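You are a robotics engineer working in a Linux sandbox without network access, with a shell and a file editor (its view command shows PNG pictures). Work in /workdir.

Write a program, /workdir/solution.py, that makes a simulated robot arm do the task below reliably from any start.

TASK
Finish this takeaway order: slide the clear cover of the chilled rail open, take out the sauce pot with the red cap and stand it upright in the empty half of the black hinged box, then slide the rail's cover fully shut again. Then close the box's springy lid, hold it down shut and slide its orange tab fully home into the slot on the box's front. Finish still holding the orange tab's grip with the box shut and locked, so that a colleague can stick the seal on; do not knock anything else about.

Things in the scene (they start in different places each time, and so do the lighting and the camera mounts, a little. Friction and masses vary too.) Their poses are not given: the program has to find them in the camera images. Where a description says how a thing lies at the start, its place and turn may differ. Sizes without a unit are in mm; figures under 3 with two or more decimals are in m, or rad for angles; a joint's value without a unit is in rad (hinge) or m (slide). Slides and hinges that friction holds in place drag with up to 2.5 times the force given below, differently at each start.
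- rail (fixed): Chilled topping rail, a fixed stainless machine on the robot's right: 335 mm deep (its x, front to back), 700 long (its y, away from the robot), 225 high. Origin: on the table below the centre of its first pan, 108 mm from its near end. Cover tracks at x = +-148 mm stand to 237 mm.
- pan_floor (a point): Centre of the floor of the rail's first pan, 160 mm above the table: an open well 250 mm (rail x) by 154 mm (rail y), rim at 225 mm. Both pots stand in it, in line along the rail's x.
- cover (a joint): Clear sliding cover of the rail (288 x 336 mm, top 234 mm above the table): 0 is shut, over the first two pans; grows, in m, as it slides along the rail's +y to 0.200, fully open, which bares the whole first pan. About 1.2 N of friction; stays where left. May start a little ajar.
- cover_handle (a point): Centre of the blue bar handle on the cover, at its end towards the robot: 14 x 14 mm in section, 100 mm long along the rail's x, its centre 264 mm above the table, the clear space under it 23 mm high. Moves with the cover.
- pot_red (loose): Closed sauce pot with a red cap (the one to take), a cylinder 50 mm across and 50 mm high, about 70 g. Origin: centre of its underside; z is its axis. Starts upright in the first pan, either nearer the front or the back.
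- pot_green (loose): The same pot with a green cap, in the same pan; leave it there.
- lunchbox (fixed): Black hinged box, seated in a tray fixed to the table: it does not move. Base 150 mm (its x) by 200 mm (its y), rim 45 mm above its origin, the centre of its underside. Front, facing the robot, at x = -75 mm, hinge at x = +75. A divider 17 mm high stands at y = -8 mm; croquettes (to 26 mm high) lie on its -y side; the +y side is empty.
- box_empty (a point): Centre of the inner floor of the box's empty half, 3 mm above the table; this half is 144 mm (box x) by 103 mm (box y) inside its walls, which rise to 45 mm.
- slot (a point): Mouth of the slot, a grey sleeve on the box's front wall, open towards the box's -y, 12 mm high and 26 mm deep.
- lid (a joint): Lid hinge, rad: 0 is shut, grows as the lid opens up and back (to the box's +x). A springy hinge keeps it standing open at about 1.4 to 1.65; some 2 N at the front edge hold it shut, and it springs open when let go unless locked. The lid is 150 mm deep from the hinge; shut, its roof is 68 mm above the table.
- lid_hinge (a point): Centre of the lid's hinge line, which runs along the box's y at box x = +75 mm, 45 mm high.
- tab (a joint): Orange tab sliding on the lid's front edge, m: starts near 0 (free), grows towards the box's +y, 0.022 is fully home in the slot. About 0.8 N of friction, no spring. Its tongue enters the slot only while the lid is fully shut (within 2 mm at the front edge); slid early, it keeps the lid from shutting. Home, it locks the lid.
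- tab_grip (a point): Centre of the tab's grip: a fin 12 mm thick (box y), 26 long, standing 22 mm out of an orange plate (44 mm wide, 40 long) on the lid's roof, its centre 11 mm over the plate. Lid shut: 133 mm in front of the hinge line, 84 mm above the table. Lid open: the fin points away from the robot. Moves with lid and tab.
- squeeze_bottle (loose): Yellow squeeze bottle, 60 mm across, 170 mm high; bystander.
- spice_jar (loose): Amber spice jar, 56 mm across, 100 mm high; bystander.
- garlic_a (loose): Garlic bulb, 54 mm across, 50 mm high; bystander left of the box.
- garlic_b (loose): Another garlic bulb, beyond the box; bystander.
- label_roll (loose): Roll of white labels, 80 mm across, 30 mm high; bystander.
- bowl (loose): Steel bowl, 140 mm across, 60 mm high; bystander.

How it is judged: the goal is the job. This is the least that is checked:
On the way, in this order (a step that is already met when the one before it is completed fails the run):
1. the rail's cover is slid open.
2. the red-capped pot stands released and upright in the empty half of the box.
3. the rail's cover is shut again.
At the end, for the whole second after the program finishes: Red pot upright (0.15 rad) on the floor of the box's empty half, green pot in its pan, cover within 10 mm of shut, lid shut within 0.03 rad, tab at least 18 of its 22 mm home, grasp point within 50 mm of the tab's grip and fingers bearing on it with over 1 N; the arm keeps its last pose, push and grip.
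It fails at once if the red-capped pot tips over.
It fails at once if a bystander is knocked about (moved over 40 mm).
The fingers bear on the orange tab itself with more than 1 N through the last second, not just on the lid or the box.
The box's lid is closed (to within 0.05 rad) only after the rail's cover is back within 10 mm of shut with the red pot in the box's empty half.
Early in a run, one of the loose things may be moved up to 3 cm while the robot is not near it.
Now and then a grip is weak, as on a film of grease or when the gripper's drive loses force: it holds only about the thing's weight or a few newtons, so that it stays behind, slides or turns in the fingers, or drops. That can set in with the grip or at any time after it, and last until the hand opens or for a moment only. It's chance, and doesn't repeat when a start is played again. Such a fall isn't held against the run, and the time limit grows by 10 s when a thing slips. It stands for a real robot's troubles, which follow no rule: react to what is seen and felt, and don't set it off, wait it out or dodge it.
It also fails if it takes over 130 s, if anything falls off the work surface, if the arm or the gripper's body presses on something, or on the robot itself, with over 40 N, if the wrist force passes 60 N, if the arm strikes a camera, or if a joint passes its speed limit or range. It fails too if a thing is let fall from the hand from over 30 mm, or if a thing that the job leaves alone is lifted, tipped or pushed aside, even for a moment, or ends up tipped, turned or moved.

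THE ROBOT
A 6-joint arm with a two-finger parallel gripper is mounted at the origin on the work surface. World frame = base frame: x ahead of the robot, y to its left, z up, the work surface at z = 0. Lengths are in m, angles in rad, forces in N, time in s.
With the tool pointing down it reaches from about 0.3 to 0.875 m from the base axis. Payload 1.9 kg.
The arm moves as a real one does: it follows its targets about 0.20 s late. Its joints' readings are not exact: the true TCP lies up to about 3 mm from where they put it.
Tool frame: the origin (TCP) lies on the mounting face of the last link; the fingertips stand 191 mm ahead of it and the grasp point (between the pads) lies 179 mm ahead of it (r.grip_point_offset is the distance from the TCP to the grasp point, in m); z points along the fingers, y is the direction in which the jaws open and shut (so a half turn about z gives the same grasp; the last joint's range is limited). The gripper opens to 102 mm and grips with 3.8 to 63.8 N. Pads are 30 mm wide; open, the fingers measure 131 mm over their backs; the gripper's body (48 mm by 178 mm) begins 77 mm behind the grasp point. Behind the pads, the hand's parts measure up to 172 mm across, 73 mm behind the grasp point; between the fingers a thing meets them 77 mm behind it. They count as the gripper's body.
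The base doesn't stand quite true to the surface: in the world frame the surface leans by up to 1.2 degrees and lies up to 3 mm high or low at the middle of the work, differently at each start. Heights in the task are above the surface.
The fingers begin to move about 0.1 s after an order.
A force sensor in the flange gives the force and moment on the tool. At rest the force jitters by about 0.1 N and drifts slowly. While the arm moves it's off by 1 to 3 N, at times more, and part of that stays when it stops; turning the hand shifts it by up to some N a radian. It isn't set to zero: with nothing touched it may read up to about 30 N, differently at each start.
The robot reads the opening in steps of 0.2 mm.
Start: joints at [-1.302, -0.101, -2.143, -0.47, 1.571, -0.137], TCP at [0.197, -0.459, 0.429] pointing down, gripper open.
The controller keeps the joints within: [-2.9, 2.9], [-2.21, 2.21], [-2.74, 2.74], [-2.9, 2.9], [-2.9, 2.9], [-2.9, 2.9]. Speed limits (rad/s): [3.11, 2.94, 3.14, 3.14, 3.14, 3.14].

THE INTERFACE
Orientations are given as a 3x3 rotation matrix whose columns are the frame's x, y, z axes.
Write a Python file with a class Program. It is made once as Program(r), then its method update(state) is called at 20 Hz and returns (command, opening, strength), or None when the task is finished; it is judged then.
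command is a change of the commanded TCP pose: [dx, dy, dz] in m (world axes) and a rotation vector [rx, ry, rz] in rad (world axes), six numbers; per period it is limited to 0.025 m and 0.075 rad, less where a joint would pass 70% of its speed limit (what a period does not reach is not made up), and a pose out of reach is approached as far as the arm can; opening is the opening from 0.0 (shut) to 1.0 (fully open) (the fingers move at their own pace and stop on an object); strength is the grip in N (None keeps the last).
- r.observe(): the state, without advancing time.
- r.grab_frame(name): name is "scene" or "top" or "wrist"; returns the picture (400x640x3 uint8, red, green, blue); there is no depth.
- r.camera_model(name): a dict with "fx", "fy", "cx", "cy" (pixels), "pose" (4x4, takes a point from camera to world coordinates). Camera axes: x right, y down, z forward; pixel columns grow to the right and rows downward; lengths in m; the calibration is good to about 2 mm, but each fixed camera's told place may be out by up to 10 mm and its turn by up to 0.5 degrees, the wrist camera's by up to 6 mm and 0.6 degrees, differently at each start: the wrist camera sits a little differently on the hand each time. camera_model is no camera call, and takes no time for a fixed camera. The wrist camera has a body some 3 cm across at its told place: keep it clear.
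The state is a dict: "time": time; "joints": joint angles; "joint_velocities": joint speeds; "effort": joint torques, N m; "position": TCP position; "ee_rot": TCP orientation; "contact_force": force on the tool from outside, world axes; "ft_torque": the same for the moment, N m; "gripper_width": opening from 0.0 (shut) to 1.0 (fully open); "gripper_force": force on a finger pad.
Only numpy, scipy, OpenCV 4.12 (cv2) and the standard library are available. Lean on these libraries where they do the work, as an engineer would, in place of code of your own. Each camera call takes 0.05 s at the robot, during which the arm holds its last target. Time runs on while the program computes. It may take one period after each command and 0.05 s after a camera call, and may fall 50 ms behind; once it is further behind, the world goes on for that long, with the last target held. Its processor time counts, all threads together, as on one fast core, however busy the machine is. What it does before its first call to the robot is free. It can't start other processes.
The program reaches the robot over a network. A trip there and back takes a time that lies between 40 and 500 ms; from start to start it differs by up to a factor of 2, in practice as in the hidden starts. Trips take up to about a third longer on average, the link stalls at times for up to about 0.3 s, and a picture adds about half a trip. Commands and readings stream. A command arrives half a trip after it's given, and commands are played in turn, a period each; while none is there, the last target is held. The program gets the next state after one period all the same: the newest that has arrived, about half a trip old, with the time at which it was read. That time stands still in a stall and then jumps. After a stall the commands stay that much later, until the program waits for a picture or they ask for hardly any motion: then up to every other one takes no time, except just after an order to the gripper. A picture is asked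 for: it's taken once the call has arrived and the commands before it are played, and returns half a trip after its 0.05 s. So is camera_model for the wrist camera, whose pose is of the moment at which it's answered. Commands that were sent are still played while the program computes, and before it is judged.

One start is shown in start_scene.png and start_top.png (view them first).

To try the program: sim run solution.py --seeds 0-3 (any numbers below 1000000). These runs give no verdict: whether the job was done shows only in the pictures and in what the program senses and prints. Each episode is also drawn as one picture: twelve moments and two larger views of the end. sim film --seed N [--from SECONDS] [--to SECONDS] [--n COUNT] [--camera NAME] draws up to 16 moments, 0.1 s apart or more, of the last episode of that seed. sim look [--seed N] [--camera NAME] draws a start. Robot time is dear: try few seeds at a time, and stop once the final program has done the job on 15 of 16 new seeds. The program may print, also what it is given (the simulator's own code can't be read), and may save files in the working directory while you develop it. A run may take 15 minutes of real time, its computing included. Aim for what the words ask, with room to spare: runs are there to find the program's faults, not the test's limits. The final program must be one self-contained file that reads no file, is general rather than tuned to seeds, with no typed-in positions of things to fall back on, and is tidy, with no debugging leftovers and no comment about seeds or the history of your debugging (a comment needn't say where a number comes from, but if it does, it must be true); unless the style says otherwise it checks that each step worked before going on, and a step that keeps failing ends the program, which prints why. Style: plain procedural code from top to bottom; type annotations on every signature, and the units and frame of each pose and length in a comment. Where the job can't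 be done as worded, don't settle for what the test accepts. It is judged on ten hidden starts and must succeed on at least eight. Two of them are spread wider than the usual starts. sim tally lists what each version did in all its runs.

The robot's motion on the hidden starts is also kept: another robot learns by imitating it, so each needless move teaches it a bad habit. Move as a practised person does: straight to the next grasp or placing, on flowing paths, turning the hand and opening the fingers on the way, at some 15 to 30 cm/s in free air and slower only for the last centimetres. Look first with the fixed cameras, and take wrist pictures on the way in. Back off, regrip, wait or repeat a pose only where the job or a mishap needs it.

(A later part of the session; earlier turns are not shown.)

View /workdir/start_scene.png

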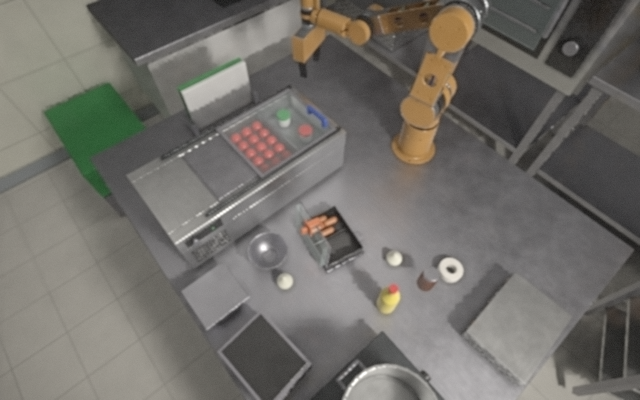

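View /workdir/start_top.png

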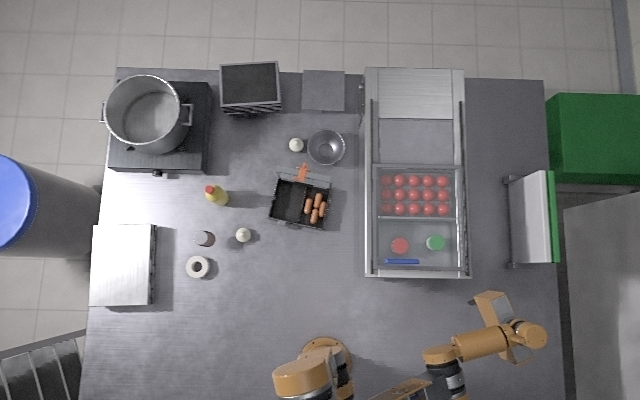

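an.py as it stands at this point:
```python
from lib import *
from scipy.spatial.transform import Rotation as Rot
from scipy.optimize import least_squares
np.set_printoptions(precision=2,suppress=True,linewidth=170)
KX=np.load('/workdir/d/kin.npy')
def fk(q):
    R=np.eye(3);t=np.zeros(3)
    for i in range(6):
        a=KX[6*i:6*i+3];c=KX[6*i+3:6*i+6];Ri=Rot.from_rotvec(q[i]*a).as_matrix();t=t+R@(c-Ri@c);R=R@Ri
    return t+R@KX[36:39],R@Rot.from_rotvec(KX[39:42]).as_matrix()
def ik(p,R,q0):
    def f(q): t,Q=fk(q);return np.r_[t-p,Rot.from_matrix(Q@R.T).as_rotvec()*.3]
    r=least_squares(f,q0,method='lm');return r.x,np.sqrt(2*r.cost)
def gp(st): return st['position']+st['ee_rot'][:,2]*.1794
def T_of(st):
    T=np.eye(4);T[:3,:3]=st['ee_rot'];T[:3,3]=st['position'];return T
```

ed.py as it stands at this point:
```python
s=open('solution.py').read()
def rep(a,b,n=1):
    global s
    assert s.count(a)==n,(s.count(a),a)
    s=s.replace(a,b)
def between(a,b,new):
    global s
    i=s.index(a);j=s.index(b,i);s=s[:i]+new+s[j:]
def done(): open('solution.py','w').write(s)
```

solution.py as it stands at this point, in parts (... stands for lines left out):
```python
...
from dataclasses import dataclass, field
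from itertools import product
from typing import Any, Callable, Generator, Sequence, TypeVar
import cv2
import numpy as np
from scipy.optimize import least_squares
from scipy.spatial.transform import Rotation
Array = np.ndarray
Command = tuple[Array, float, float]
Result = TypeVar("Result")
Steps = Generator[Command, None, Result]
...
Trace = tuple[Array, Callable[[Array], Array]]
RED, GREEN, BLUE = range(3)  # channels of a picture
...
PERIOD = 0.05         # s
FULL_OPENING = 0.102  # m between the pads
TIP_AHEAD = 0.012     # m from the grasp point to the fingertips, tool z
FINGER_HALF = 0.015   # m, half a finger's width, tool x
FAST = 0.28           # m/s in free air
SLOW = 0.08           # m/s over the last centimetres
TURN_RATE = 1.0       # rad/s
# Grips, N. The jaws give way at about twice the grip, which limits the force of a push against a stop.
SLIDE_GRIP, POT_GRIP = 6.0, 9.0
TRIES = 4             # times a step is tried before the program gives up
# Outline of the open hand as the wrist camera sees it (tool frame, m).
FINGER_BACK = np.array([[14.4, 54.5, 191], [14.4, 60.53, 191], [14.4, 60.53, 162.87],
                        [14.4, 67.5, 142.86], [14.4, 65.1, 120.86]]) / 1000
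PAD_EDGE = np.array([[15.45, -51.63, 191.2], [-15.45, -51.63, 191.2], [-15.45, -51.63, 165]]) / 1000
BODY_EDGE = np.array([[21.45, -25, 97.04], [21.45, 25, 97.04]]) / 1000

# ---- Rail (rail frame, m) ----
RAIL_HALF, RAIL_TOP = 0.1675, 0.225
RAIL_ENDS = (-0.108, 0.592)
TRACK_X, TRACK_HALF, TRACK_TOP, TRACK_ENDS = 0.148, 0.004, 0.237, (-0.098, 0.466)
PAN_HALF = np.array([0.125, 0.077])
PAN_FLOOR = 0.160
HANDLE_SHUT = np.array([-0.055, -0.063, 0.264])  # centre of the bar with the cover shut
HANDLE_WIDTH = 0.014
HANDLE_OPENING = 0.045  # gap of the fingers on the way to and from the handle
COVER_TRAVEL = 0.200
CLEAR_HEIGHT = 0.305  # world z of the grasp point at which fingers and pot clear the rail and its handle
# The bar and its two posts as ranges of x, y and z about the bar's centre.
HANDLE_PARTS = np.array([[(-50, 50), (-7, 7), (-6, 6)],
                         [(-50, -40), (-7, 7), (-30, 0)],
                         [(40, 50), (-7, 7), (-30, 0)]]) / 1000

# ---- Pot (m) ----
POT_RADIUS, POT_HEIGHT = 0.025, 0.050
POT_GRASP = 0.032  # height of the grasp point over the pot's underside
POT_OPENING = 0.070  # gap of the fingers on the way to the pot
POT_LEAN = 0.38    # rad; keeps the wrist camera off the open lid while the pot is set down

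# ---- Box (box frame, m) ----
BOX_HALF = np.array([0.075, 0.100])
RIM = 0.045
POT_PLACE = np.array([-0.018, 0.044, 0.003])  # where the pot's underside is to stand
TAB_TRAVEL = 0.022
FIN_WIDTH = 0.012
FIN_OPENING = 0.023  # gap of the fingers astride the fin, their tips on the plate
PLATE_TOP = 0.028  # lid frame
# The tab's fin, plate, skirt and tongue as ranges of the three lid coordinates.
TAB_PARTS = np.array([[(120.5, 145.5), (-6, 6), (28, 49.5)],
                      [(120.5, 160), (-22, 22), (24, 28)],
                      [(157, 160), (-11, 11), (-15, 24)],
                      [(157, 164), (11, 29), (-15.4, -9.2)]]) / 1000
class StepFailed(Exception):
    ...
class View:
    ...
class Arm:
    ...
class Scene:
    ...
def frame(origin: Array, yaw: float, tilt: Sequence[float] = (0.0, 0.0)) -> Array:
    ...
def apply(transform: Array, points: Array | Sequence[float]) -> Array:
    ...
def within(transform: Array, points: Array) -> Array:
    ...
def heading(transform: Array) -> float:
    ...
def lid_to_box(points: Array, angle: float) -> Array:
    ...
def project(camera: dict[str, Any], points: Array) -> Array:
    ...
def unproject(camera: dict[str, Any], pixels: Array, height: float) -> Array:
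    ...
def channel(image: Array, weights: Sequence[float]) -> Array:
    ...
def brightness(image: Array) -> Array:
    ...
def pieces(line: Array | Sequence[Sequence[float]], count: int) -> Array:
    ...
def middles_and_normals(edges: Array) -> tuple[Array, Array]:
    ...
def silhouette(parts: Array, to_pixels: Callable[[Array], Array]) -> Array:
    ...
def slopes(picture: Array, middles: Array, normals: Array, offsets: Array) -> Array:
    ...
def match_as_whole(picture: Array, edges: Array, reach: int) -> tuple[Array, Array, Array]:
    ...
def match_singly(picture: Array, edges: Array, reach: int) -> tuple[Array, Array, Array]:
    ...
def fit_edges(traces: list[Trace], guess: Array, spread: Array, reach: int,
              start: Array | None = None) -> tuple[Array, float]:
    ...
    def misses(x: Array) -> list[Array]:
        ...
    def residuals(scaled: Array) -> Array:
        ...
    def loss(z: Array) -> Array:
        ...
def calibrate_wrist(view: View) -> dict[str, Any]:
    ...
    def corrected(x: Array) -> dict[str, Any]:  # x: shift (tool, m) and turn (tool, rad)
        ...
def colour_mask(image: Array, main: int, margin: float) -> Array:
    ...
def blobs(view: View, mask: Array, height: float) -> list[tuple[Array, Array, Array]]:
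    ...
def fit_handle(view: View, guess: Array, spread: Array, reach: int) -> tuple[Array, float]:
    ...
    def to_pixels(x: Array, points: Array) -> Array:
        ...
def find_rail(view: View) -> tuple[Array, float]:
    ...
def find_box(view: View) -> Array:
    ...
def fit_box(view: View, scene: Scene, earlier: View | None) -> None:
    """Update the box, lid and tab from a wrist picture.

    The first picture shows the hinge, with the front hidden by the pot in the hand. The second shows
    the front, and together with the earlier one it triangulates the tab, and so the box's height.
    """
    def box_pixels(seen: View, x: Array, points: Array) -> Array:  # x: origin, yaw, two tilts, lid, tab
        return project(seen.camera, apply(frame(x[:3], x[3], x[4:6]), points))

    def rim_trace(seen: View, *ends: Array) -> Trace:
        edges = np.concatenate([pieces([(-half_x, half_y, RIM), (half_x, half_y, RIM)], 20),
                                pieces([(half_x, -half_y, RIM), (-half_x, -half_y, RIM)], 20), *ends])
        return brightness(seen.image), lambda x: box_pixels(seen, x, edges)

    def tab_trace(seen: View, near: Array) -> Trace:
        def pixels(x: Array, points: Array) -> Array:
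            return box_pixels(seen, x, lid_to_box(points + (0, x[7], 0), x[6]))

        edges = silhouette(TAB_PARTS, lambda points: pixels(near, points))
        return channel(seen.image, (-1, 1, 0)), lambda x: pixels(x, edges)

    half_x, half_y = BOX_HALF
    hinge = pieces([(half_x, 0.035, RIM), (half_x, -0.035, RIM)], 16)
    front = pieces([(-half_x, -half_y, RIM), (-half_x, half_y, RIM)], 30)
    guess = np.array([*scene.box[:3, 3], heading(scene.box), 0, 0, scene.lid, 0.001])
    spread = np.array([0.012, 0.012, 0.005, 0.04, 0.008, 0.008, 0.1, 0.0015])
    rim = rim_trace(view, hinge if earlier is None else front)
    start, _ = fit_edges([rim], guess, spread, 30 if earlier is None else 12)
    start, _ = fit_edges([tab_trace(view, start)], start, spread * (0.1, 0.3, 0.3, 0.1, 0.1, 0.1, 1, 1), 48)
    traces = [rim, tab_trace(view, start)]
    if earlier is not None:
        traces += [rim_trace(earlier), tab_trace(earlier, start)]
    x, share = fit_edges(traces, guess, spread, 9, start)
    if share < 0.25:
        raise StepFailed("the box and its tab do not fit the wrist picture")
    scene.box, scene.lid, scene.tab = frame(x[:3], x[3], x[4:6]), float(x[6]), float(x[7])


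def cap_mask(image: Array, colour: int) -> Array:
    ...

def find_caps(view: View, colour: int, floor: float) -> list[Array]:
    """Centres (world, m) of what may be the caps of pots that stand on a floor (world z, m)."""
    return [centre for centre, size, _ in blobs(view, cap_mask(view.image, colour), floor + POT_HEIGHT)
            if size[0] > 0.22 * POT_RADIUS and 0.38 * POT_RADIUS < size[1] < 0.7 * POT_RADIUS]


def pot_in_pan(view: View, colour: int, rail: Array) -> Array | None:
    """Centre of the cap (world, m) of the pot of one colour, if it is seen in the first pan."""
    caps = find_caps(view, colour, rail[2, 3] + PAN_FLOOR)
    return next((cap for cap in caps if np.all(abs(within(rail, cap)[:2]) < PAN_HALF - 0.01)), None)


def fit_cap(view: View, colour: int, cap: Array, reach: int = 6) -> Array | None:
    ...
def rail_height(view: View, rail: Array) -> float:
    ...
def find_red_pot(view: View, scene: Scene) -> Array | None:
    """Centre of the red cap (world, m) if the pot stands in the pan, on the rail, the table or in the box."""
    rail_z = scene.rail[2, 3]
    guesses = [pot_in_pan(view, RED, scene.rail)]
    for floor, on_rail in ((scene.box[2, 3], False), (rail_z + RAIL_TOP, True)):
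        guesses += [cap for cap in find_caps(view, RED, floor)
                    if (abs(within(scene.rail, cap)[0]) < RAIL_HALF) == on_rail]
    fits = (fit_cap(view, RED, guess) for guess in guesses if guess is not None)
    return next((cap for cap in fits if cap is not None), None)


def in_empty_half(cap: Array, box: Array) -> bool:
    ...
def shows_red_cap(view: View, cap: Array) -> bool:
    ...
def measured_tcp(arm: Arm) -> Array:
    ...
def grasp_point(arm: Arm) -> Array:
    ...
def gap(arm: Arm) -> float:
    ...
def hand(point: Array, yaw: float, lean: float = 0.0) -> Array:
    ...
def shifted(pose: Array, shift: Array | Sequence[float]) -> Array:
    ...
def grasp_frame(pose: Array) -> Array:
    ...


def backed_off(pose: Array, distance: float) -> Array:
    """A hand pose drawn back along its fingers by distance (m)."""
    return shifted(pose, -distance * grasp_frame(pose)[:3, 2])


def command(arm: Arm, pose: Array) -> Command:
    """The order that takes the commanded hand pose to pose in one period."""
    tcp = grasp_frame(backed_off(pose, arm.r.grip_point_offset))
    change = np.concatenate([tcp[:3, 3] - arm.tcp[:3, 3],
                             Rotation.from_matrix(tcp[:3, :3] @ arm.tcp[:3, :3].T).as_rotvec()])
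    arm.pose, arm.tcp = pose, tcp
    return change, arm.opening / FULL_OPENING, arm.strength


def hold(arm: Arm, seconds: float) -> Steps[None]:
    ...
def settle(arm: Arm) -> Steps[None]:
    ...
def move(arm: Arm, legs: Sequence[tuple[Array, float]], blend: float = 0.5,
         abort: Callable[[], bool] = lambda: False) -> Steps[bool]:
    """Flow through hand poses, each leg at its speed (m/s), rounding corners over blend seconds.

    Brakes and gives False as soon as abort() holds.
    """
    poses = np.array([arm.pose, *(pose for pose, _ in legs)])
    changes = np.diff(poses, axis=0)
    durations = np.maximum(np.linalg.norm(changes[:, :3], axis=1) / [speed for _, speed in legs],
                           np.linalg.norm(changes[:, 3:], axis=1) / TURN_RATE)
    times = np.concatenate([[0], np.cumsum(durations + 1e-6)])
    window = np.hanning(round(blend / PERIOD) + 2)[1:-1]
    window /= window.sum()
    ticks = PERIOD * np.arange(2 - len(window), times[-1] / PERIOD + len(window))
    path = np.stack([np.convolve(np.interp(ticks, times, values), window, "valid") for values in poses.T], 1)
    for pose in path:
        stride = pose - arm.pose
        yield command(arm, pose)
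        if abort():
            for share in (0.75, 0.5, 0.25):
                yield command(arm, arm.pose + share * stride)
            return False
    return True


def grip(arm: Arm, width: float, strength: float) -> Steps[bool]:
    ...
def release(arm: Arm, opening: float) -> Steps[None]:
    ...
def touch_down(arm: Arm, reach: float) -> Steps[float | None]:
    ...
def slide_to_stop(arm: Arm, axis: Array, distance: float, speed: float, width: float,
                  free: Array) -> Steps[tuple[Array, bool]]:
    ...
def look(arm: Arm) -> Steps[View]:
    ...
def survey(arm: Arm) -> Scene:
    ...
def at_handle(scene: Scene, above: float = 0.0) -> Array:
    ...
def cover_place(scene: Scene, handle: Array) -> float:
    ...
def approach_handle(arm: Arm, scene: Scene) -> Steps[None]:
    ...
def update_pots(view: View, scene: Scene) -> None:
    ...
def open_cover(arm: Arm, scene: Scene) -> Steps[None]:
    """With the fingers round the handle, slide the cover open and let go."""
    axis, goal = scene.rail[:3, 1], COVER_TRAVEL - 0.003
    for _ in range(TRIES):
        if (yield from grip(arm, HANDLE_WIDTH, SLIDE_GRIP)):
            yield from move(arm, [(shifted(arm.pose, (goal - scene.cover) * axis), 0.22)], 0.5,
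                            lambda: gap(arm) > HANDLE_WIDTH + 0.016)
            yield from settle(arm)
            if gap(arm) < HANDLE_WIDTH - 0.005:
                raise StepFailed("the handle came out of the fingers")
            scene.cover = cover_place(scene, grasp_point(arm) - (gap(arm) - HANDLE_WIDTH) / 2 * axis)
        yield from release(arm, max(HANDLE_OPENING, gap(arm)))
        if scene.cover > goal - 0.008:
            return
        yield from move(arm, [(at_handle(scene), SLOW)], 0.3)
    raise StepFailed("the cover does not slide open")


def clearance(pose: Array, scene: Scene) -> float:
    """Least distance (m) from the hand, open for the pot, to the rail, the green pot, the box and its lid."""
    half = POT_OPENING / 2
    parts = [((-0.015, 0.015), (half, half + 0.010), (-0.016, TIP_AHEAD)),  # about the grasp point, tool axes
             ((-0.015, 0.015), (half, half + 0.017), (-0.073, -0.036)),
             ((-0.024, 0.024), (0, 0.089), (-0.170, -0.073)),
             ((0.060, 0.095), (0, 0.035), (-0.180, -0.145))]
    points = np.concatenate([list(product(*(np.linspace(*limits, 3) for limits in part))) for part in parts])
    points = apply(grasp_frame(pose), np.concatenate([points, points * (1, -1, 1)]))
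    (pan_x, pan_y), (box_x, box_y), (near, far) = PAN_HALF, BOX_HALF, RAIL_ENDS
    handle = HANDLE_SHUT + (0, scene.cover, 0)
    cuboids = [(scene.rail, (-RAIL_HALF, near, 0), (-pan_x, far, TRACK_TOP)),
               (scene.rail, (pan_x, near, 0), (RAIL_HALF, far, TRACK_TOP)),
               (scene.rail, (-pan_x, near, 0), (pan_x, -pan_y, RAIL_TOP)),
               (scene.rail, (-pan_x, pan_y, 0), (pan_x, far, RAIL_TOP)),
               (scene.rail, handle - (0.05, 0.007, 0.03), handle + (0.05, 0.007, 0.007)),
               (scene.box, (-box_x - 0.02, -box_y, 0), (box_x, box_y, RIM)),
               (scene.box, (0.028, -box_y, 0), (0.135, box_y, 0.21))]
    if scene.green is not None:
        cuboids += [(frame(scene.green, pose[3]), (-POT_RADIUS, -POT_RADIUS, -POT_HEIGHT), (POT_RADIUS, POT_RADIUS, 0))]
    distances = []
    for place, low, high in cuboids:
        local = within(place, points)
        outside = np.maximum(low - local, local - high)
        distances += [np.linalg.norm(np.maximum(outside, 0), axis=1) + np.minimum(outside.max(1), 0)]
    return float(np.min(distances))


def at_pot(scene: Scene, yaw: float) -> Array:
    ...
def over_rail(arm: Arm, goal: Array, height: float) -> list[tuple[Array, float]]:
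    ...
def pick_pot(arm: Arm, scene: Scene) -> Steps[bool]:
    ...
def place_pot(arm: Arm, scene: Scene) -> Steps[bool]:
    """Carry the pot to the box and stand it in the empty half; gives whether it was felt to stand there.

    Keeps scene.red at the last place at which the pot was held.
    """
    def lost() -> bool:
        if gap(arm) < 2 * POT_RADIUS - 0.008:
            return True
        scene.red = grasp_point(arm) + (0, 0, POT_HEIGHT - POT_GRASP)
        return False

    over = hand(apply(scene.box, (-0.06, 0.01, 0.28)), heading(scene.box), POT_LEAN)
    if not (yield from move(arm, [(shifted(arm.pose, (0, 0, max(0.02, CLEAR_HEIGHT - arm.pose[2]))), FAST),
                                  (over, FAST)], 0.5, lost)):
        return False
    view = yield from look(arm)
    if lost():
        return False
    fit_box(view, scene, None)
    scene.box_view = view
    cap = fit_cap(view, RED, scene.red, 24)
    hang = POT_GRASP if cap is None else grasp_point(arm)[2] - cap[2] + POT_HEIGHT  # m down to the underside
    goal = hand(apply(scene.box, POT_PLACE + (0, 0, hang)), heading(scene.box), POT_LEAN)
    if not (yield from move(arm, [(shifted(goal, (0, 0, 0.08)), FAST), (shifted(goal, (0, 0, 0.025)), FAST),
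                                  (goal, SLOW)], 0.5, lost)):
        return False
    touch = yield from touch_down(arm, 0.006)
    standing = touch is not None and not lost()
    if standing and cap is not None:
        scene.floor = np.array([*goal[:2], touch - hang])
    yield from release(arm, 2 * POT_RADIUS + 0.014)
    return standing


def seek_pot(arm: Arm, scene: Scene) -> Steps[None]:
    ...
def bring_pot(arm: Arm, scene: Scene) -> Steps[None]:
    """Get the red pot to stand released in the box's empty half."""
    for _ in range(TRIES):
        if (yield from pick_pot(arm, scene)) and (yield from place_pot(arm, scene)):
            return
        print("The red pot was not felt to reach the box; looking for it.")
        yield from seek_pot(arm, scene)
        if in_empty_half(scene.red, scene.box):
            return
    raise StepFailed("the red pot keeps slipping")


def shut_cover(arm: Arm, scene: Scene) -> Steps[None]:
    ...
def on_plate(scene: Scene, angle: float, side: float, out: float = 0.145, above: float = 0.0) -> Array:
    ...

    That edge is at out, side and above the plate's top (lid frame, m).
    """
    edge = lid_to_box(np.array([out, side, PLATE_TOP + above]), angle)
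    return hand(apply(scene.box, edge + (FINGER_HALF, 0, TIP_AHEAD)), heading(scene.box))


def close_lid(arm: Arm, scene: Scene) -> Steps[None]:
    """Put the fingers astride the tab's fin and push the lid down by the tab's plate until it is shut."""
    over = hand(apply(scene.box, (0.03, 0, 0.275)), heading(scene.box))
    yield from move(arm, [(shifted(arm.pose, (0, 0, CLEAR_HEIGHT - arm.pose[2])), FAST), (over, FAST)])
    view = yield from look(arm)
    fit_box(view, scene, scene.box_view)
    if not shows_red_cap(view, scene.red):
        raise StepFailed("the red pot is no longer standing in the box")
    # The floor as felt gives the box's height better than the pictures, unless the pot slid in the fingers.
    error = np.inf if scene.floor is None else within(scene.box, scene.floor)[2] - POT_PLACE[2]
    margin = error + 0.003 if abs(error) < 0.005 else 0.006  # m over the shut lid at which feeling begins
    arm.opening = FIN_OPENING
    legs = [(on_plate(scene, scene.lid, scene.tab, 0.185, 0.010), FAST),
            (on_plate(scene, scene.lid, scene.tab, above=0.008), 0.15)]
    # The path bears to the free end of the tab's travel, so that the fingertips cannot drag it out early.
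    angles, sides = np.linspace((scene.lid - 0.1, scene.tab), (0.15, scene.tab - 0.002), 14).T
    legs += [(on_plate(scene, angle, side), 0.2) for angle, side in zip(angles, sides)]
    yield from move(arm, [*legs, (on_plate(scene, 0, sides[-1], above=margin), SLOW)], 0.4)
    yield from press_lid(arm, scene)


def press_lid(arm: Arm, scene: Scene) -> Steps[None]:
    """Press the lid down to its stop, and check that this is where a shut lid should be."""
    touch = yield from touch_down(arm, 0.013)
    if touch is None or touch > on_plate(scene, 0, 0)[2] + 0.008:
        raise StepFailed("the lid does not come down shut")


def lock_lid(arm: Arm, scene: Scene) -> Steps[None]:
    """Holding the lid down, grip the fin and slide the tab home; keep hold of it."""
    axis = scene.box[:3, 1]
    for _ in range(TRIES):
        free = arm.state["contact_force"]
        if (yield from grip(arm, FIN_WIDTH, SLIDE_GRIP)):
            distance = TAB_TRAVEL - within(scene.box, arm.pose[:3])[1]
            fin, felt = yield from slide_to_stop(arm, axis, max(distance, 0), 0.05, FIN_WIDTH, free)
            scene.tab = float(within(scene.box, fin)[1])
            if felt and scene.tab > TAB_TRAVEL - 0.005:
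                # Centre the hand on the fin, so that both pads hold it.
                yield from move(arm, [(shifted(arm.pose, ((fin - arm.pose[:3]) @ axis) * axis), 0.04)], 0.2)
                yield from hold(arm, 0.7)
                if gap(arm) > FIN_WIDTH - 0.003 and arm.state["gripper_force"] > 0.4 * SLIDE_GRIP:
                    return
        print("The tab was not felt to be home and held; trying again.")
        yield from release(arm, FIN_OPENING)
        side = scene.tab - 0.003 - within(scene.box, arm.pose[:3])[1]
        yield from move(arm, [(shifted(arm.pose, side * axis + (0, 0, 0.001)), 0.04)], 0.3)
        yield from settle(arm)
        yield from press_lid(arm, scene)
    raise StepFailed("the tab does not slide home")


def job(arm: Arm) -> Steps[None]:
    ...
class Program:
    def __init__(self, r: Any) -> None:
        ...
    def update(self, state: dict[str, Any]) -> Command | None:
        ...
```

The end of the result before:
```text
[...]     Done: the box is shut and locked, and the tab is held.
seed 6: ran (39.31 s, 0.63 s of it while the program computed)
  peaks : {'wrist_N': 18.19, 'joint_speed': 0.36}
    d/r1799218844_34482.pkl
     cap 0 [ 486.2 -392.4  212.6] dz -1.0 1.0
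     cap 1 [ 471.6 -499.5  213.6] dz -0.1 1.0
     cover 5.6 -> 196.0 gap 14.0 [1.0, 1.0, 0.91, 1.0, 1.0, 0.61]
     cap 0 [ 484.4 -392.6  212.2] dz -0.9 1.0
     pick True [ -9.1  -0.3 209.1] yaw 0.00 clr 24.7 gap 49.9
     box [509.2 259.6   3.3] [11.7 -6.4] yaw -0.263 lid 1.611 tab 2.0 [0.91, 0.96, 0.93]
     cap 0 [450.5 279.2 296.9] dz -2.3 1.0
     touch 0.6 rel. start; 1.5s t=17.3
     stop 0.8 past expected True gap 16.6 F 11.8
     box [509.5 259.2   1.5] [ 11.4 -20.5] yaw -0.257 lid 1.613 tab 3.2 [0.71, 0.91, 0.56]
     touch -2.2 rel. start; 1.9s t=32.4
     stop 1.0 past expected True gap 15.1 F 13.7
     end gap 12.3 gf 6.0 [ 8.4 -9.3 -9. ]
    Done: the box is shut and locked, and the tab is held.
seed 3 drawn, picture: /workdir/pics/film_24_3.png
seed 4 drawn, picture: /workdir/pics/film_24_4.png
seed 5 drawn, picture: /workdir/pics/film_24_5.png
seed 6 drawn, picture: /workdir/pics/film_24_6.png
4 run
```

```bash
cd /workdir; cat > t4.py <<'E'
from an import *
import solution as S, sys
from solution import *
np.set_printoptions(precision=1)
of=S.fit_edges;TS=[1]
def ff(tr,g,sp,reach,start=None):
    sp=sp.copy()
    if len(sp)==8: sp[4:6]*=TS[0]
    return of(tr,g,sp,reach,start)
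S.fit_edges=ff
for f in sorted(glob.glob('d/r179921*')):
    log,pics=pickle.load(open(f,'rb'))
    if len(pics)!=6 or not any('lock_lid' in ''.join(l[3]) for l in log): continue
    V=[View(p[1],dict(p[3],pose=T_of(p[2])@p[3]['pose'])) if p[3] and p[0]=='wrist' else View(p[1],p[3]) for p in pics]
    i=[i for i,l in enumerate(log) if 'lock_lid' in ''.join(l[3])][0];touch=log[i][1][:3];end=log[-1][1][:3]
    b=find_box(V[0]);out=''
    for ts in (1,.4,.15):
        TS[0]=ts;sc=Scene(None,0,b,None,None);fit_box(V[4],sc,None);z1=sc.box[2,3];fit_box(V[5],sc,V[4])
        out+='| tilt %s dz %.1f z1-z2 %.1f tab %.1f travel %.1f '%(sc.box[:2,2]*1e3,(within(sc.box,touch)[2]-.085)*1e3,(z1-sc.box[2,3])*1e3,sc.tab*1e3,(within(sc.box,end)[1]-sc.tab)*1e3)
    print(f[-10:],out)
    rail,c=find_rail(V[0]);z=rail_height(V[2],rail);h=apply(rail,HANDLE_SHUT+(0,c,0));h[2]=z+.264;res=[]
    for w,l in ((7,50),(6.5,49.3),(6.2,49)):
        S.HANDLE_PARTS=np.array([[(-l,l),(-w,w),(-6,6)],[(-l,-40),(-w,w),(-30,0)],[(40,l),(-w,w),(-30,0)]])/1e3
        x,sh=S.fit_handle(V[2],np.r_[h,heading(rail)],np.array([.012,.012,1e-4,.01]),48);res+=[round(sh,2),round((x[3]-heading(rail))*1e3,1)]
    R2=frame(apply(frame(x[:3],x[3]),-HANDLE_SHUT-(0,c,0)),x[3])
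    print('    handle',res,[ (within(R2,pot_in_pan(V[2],k,R2))-within(rail,pot_in_pan(V[0],k,rail)))[:2]*1e3 for k in (0,1)])
    if '33480' in f:
      i=[i for i,l in enumerate(log) if 'touch_down' in ''.join(l[3])][0]
      for st,p,o,nm in log[i-6:i+24:2]: print('%.2f'%st['time'],nm[-1:],p[:3]*1e3,(gp(st)-p[:3])*1e3,st['contact_force'])
E
OMP_NUM_THREADS=1 python3 t4.py
```

```text
702406.pkl | tilt [-1.3 -0.8] dz 3.5 z1-z2 1.0 tab 1.3 travel 22.0 | tilt [-0.3 -0.3] dz 3.4 z1-z2 0.6 tab 1.2 travel 22.1 | tilt [-0.1 -0. ] dz 3.3 z1-z2 0.5 tab 1.2 travel 22.1 
    handle [0.59, np.float64(-8.2), 0.89, np.float64(-5.9), 0.89, np.float64(-4.3)] [array([5.4, 0.7]), array([ 6. , -0.6])]
_32888.pkl | tilt [-15.5 -13.1] dz 0.8 z1-z2 -0.9 tab 2.8 travel 20.6 | tilt [-5.  -4.7] dz -0.4 z1-z2 -1.8 tab 1.1 travel 21.7 | tilt [-0.8 -0.8] dz -0.9 z1-z2 -2.2 tab 0.3 travel 22.2 
    handle [0.48, np.float64(0.2), 0.95, np.float64(0.4), 0.96, np.float64(1.3)] [array([ 5.8, -0.1]), array([ 4.9, -0.8])]
_33480.pkl | tilt [-24. -21.] dz 5.0 z1-z2 -0.8 tab 2.1 travel 21.9 | tilt [-5.9 -8.1] dz 2.7 z1-z2 -2.1 tab -0.5 travel 23.1 | tilt [-1.  -1.4] dz 2.1 z1-z2 -2.4 tab -1.8 travel 23.9 
    handle [0.23, np.float64(1.1), 0.93, np.float64(7.0), 0.95, np.float64(6.8)] [array([ 7. , -1.3]), array([5.8, 0.2])]
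17.63 ['move:566'] [463.2 272.4  40.4] [-15.3  -9.7 127.7] [ -4.9 -10.1  -4.2]
17.73 ['move:566'] [463.2 272.4  37.6] [ -8.3  -5.4 103.9] [-3.9 -9.3 -4.6]
17.84 ['move:566'] [463.2 272.4  36.8] [-3.2 -2.3 75.7] [ -4.5 -10.1  -5.4]
17.93 ['touch_down:611'] [463.2 272.4  36.8] [-1.5 -1.1 54.6] [ -3.8 -10.4  -5.2]
18.04 ['touch_down:611'] [463.2 272.4  36.8] [-1.1 -0.8 30.5] [-4.2 -9.6 -4.1]
18.13 ['touch_down:611'] [463.2 272.4  36.8] [-1.1 -0.8 17.6] [-4.7 -9.9 -4.6]
18.20 ['touch_down:611'] [463.2 272.4  36.8] [-1.  -0.7 11.1] [ -5.  -10.3  -3.8]
18.34 ['touch_down:606'] [463.2 272.4  40.8] [-0.4 -0.4 -0.4] [ -7.  -11.1   5.2]
18.41 ['hold:536'] [463.2 272.4  40.8] [ 0.6  0.1 -0.5] [ -7.1 -11.8   6.1]
18.51 ['hold:536'] [463.2 272.4  40.8] [ 1.4  0.5 -0.6] [ -7.5 -12.4   7.3]
18.62 ['move:566'] [463.2 272.4  41.9] [ 1.7  0.6 -1.9] [ -7.7 -12.    7.5]
18.72 ['move:566'] [463.2 272.4  48.8] [ 1.8  0.6 -8.8] [ -7.9 -12.    7.8]
18.77 ['move:566'] [463.2 272.3  65.3] [  1.8   0.7 -25.2] [ -8.  -12.4   8.3]
18.84 ['move:566'] [463.1 271.   89.7] [  1.9   2.  -49.6] [ -6.8 -11.8   3.9]
18.99 ['move:566'] [462.9 266.7 116.7] [  1.3   6.  -76.1] [ -5.  -10.2  -3.7]
_34482.pkl | tilt [ 11.4 -20.5] dz 2.5 z1-z2 1.8 tab 3.2 travel 19.8 | tilt [ 2.8 -5.8] dz 4.0 z1-z2 2.2 tab 1.2 travel 20.9 | tilt [ 0.4 -1.2] dz 4.4 z1-z2 2.2 tab 0.5 travel 21.5 
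    handle [0.47, np.float64(-7.4), 1.0, np.float64(-8.2), 0.97, np.float64(-8.6)] [array([6.3, 0.8]), array([6.3, 0.6])]
_36302.pkl | tilt [  8.4 -13.2] dz 1.3 z1-z2 0.5 tab 3.5 travel 20.2 | tilt [ 3.4 -4. ] dz 1.5 z1-z2 0.3 tab 1.6 travel 21.3 | tilt [ 0.6 -0.7] dz 1.7 z1-z2 0.3 tab 0.9 travel 21.8 
    handle [0.49, np.float64(5.9), 0.92, np.float64(5.0), 0.93, np.float64(7.0)] [array([ 5.7, -0. ]), array([5.9, 0.7])]
```

```bash
cd /workdir; python3 - <<'E'
from ed import *
rep("-0.055, -0.063, 0.264","-0.061, -0.063, 0.264")
between("# The bar and its two posts","\n\n# ---- Pot",'''# The rounded bar and its two posts as ranges of x, y and z about the bar's centre.
HANDLE_PARTS = np.array([[(-49.3, 49.3), (-6.5, 6.5), (-6, 6)],
                         [(-49.3, -40), (-6.5, 6.5), (-30, 0)],
                         [(40, 49.3), (-6.5, 6.5), (-30, 0)]]) / 1000''')
rep("0.04, 0.008, 0.008, 0.1","0.04, 0.003, 0.003, 0.1")
rep("[-0.018, 0.044, 0.003]","[-0.018, 0.043, 0.003]")
rep("# Outline of the open hand",'''# The arm, m: height of the shoulder, the wrist link's length and its offset from the arm's plane,
# the flange's length, and the least distance kept between the shoulder and the wrist link's root.
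SHOULDER, WRIST_LINK, WRIST_OFFSET, FLANGE, LEAST_REACH = 0.287, 0.211, 0.068, 0.049, 0.16
# Outline of the open hand''')
rep("def command(arm",'''def within_reach(arm: Arm, pose: Array) -> Array:
    """A hand pose, pushed away from the base if the elbow would have to fold too far for it."""
    x, y, z = backed_off(pose, arm.r.grip_point_offset + FLANGE)[:3]
    azimuth = np.arctan2(y, x)
    pitch = np.arctan(np.tan(pose[4]) * np.cos(pose[3] - azimuth))
    out = np.sqrt(x * x + y * y - WRIST_OFFSET ** 2) - WRIST_LINK * np.cos(pitch)
    up = z - WRIST_LINK * np.sin(pitch) - SHOULDER
    push = max(0.0, np.sqrt(max(0.0, LEAST_REACH ** 2 - up ** 2)) - out)
    return shifted(pose, (push * np.cos(azimuth), push * np.sin(azimuth), 0))


def command(arm''')
rep('''    path = np.stack([np.convolve(np.interp(ticks, times, values), window, "valid") for values in poses.T], 1)
''','''    straight = np.stack([np.interp(ticks, times, values) for values in poses.T], 1)
    reachable = np.array([within_reach(arm, pose) for pose in straight])
    path = np.stack([np.convolve(values, window, "valid") for values in reachable.T], 1)
''')
between("    rail_z = scene.rail[2, 3]","    fits = (",'''    on_table = [cap for cap in find_caps(view, RED, scene.box[2, 3])
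                if abs(within(scene.rail, cap)[0]) > RAIL_HALF]
    on_rail = [cap for cap in find_caps(view, RED, scene.rail[2, 3] + RAIL_TOP)  # short of the tomatoes
               if np.all(abs(within(scene.rail, cap)[:2]) < (RAIL_HALF, PAN_HALF[1] + 0.015))]
    guesses = [pot_in_pan(view, RED, scene.rail), *on_table, *on_rail]
''')
rep("    return next((cap for cap in caps if np.all(abs(within(rail, cap)[:2]) < PAN_HALF - 0.01)), None)","    return next((cap for cap in caps if over_pan(cap, rail)), None)")
rep("def pot_in_pan(",'''def over_pan(point: Array, rail: Array) -> bool:
    """Whether a point (world, m) lies in or over the first pan."""
    return bool(np.all(abs(within(rail, point)[:2]) < PAN_HALF - 0.01))


def pot_in_pan(''')
rep('''    points = apply(grasp_frame(pose), np.concatenate([points, points * (1, -1, 1)]))
''','''    points = np.concatenate([points, points * (1, -1, 1)])
    points = np.concatenate([apply(grasp_frame(backed_off(pose, back)), points) for back in (0, 0.03, 0.08, 0.13)])
''')
rep('"""Least distance (m) from the hand, open for the pot, to the rail, the green pot, the box and its lid."""','"""Least distance (m) to the rail, green pot, box and lid as the open hand comes in to a pose."""')
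between("    for _ in range(TRIES):\n        if (yield from pick_pot",'    raise StepFailed("the red pot keeps','''    for _ in range(TRIES):
        held = yield from pick_pot(arm, scene)
        if held and (yield from place_pot(arm, scene)):
            return
        print("The red pot was not felt to reach the box; looking for it.")
        if held and over_pan(scene.red, scene.rail):
            scene.red[2] = scene.rail[2, 3] + PAN_FLOOR + POT_HEIGHT
            continue
        yield from seek_pot(arm, scene)
        if in_empty_half(scene.red, scene.box):
            return
''')
rep("(goal, SLOW)], 0.5, lost)","(shifted(goal, (0, 0, 0.0015)), SLOW)], 0.5, lost)")
rep("touch_down(arm, 0.006)","touch_down(arm, 0.007)")
between("    # The floor as felt gives","    arm.opening = FIN_OPENING",'')
rep("(on_plate(scene, 0, sides[-1], above=margin), SLOW)","(on_plate(scene, 0, sides[-1], above=height_error(scene) + 0.003), SLOW)")
rep("def close_lid(",'''def height_error(scene: Scene) -> float:
    """How much higher (m) the box may stand than the pictures say, by where the pot touched its floor."""
    if scene.floor is None:
        return 0.004
    return float(np.clip(within(scene.box, scene.floor)[2] - POT_PLACE[2], -0.001, 0.006))


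def close_lid(''')
between("def press_lid(","def lock_lid",'''def press_lid(arm: Arm, scene: Scene) -> Steps[None]:
    """Press the lid down to its stop, and check that this is where a shut lid should be."""
    highest = on_plate(scene, 0, 0, above=height_error(scene) + 0.006)[2]
    for _ in range(2):
        touch = yield from touch_down(arm, 0.016)
        if touch is None:
            break
        if touch < highest:
            return
        print("The lid stops short; pushing the tab's tongue off the top of the slot.")
        side = scene.tab - 0.008 - within(scene.box, arm.pose[:3])[1]
        yield from move(arm, [(shifted(arm.pose, side * scene.box[:3, 1] + (0, 0, 0.002)), 0.04)], 0.3)
        yield from settle(arm)
    raise StepFailed("the lid does not come down shut")


''')
done()
E
cat > fault_tail.py <<'E'

# fault injection, development only: chosen per start by the order of camera x positions
_mode=[None];_cnt={}
def _once(k): _cnt[k]=_cnt.get(k,0)+1;return _cnt[k]==1
_sv=survey
def survey(arm):
    x=int(arm.r.camera_model('top')['pose'][0,3]*1e3);_mode[0]={332:'stay',328:'stay',363:'table',334:'tab',344:'wall'}.get(x,'none');print('MODE',_mode[0]);return _sv(arm)
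_pl=place_pot
def place_pot(arm,s):
    if _mode[0]=='stay' and _once('p'):
        g=_pl(arm,s);k=0
        try:
            while True:
                c=next(g);k+=1
                yield (c[0],.6 if k<9 else c[1],c[2])
        except StopIteration as e: return e.value
    if _mode[0] in('table','wall') and _once('p'):
        if _mode[0]=='table': p=apply(s.rail,(-.215,-.02,0));p[2]=.045;y=arm.pose[3]
        else: p=apply(s.rail,(-.05,-.042,.2));y=heading(s.rail)+1.57
        yield from move(arm,over_rail(arm,hand(p,y,POT_LEAN),CLEAR_HEIGHT));yield from touch_down(arm,.025);yield from release(arm,.064)
        yield from move(arm,[(shifted(arm.pose,(0,0,CLEAR_HEIGHT-arm.pose[2])),FAST),(hand(np.r_[p[:2]+(0,.12),.3],-.6,POT_LEAN),FAST)])
        arm.opening=0;s.red=np.r_[p[:2]+(0.01,-.03),.3];return False
    return (yield from _pl(arm,s))
_op=on_plate
def on_plate(s,a,side,out=.145,above=0.):
    if _mode[0]=='tab' and .1<a<1.3: side+=.013*np.sin(np.pi*(1.3-a)/1.3)
    if _mode[0]=='tab' and a==0 and side!=0: side+=.004;above+=.008
    return _op(s,a,side,out,above)
E
cat solution.py dev_tail.py fault_tail.py > fault.py; sim run fault.py --seeds 3-6 2>&1 | cut -c1-200 | grep -v 'printed:' | sed 's/(forces smoothed.*limit)//'
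```

```text
seed 3: ran (46.8 s, 0.77 s of it while the program computed)
  peaks : {'wrist_N': 23.67, 'joint_speed': 0.35}
    d/r1799219073_32888.pkl
    MODE stay
     cap 0 [ 454.  -472.3  205.2] dz -13.6 1.0
     cap 1 [ 460.  -349.5  205.2] dz -13.7 1.0
     cover 17.6 -> 197.3 gap 14.3 [1.0, 1.0, 0.92, 1.0, 1.0, 0.89]
     cap 0 [ 452.9 -473.5  203.1] dz -2.1 1.0
     pick True [ 57.7 -11.8 207.9] yaw -0.00 clr 13.2 gap 49.9
    The red pot was not felt to reach the box; looking for it.
     cap 0 [ 452.8 -474.4  202.9] dz -2.3 1.0
     pick True [ 58.6 -12.  207.7] yaw 0.00 clr 13.0 gap 49.9
     box [493.7 254.8  -4.9] [ 1.5 -2.2] yaw -0.124 lid 1.542 tab 1.3 [0.95, 0.9, 0.87]
     cap 0 [427.7 261.8 296.2] dz -3.0 0.98
     touch 0.6 rel. start; 1.6s t=23.6
     stop 2.6 past expected True gap 14.5 F 11.1
     box [490.5 255.1  -3.1] [-4.  -4.5] yaw -0.123 lid 1.563 tab 1.0 [0.73, 0.92, 0.6]
     touch -3.1 rel. start; 2.7s t=38.9
     stop 1.5 past expected True gap 12.3 F 18.1
     end gap 12.3 gf 8.6 [  7.2 -10.3  -4.9]
    Done: the box is shut and locked, and the tab is held.
seed 4: ran (52.48 s, 0.82 s of it while the program computed)
  peaks : {'wrist_N': 22.28, 'joint_speed': 0.49}
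    d/r1799219073_36302.pkl
    MODE table
     cap 0 [ 467.9 -236.1  213.9] dz 11.4 0.62
     cap 1 [ 470.6 -350.2  217.3] dz 14.8 0.81
     cover 27.8 -> 196.0 gap 14.0 [1.0, 1.0, 0.86, 0.62, 0.81, 0.88]
     cap 0 [ 466.1 -236.   217.2] dz 1.7 1.0
     pick True [-54.3 -12.8 211.7] yaw -0.00 clr 12.2 gap 49.9
     touch -4.3 rel. start; 2.7s t=13.7
    The red pot was not felt to reach the box; looking for it.
     cap 0 [463.1 -78.1  58. ] dz 8.0 1.0
     cap 0 [463.2 -76.   55.4] dz 5.4 1.0
     pick True [-214.3  -18.6   49.8] yaw -0.00 clr 12.3 gap 49.9
     box [486.9 182.9   2. ] [ 4.3 -0.9] yaw 0.281 lid 1.498 tab 2.1 [0.95, 0.89, 0.89]
     cap 0 [411.3 166.6 295.3] dz -3.7 0.94
     touch -0.7 rel. start; 1.6s t=31.2
     stop -0.1 past expected True gap 18.2 F 12.0
     box [483.2 181.7   1.6] [ 6.  -1.1] yaw 0.282 lid 1.522 tab 1.7 [0.73, 0.82, 0.69]
     touch -1.9 rel. start; 1.7s t=45.8
     stop 1.1 past expected True gap 12.1 F 12.3
     end gap 12.1 gf 7.5 [10.5 -3.1 -7.4]
    Done: the box is shut and locked, and the tab is held.
seed 5: ran (47.02 s, 0.64 s of it while the program computed)
  peaks : {'wrist_N': 30.25, 'joint_speed': 0.41}
    d/r1799219073_33480.pkl
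    MODE tab
     cap 0 [ 498.6 -303.7  203.3] dz 7.6 0.9
     cap 1 [ 508.3 -416.4  204.8] dz 9.1 1.0
     cover 15.7 -> 197.5 gap 14.0 [1.0, 1.0, 0.75, 0.9, 1.0, 0.9]
     cap 0 [ 497.1 -303.   204.2] dz 0.2 1.0
     pick True [-66.8  -4.1 210.2] yaw -0.00 clr 16.7 gap 49.7
     box [478.4 227.9  -1.7] [ 0.7 -3.9] yaw -0.057 lid 1.557 tab -0.8 [0.84, 0.92, 0.84]
     cap 0 [412.9 239.5 295.7] dz -2.6 1.0
     touch 3.2 rel. start; 0.5s t=17.9
     stop 0.1 past expected True gap 21.0 F 11.3
     box [475.7 228.    0.1] [-6.2 -6.9] yaw -0.058 lid 1.575 tab -0.6 [0.7, 0.92, 0.67]
     touch 1.0 rel. start; 1.2s t=31.4
    The lid stops short; pushing the tab's tongue off the top of the slot.
     touch -13.4 rel. start; 3.8s t=33.9
    The tab was not felt to be home and held; trying again.
     touch -1.5 rel. start; 1.0s t=40.7
     stop 1.2 past expected True gap 12.3 F 21.4
     end gap 12.3 gf 18.4 [  2.3 -21.8   5.5]
    Done: the box is shut and locked, and the tab is held.
seed 6: ran (51.43 s, 0.76 s of it while the program computed)
  peaks : {'wrist_N': 17.05, 'joint_speed': 0.45}
    d/r1799219073_34482.pkl
    MODE wall
     cap 0 [ 486.  -392.3  212.6] dz -1.0 1.0
     cap 1 [ 471.5 -499.2  213.8] dz 0.2 1.0
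     cover 5.9 -> 195.8 gap 14.0 [1.0, 1.0, 0.91, 1.0, 1.0, 0.92]
     cap 0 [ 484.3 -392.1  211.4] dz -1.7 1.0
     pick True [-49.7  -0.2 208.3] yaw 0.00 clr 24.1 gap 49.9
     touch -4.5 rel. start; 3.3s t=14.2
    The red pot was not felt to reach the box; looking for it.
     cap 0 [ 443.9 -392.   213.6] dz 0.5 1.0
     pick True [-49.1 -40.6 210.5] yaw 1.57 clr 7.1 gap 49.9
     box [510.  257.8   2.4] [ 1.9 -1.8] yaw -0.271 lid 1.621 tab 1.7 [0.93, 0.95, 0.95]
     cap 0 [450.4 279.  296.5] dz -2.8 1.0
     touch 0.1 rel. start; 1.6s t=28.9
     stop 0.7 past expected True gap 16.6 F 11.7
     box [508.8 257.9   1.9] [ 6.5 -3.9] yaw -0.267 lid 1.626 tab 1.5 [0.77, 0.95, 0.74]
     touch -2.3 rel. start; 2.0s t=44.3
     stop 0.5 past expected True gap 16.6 F 13.1
     end gap 12.1 gf 6.0 [ 3.3 -9.  -4. ]
    Done: the box is shut and locked, and the tab is held.
seed 3 drawn, picture: /workdir/pics/film_28_3.png
seed 4 drawn, picture: /workdir/pics/film_28_4.png
seed 5 drawn, picture: /workdir/pics/film_28_5.png
seed 6 drawn, picture: /workdir/pics/film_28_6.png
4 run
```

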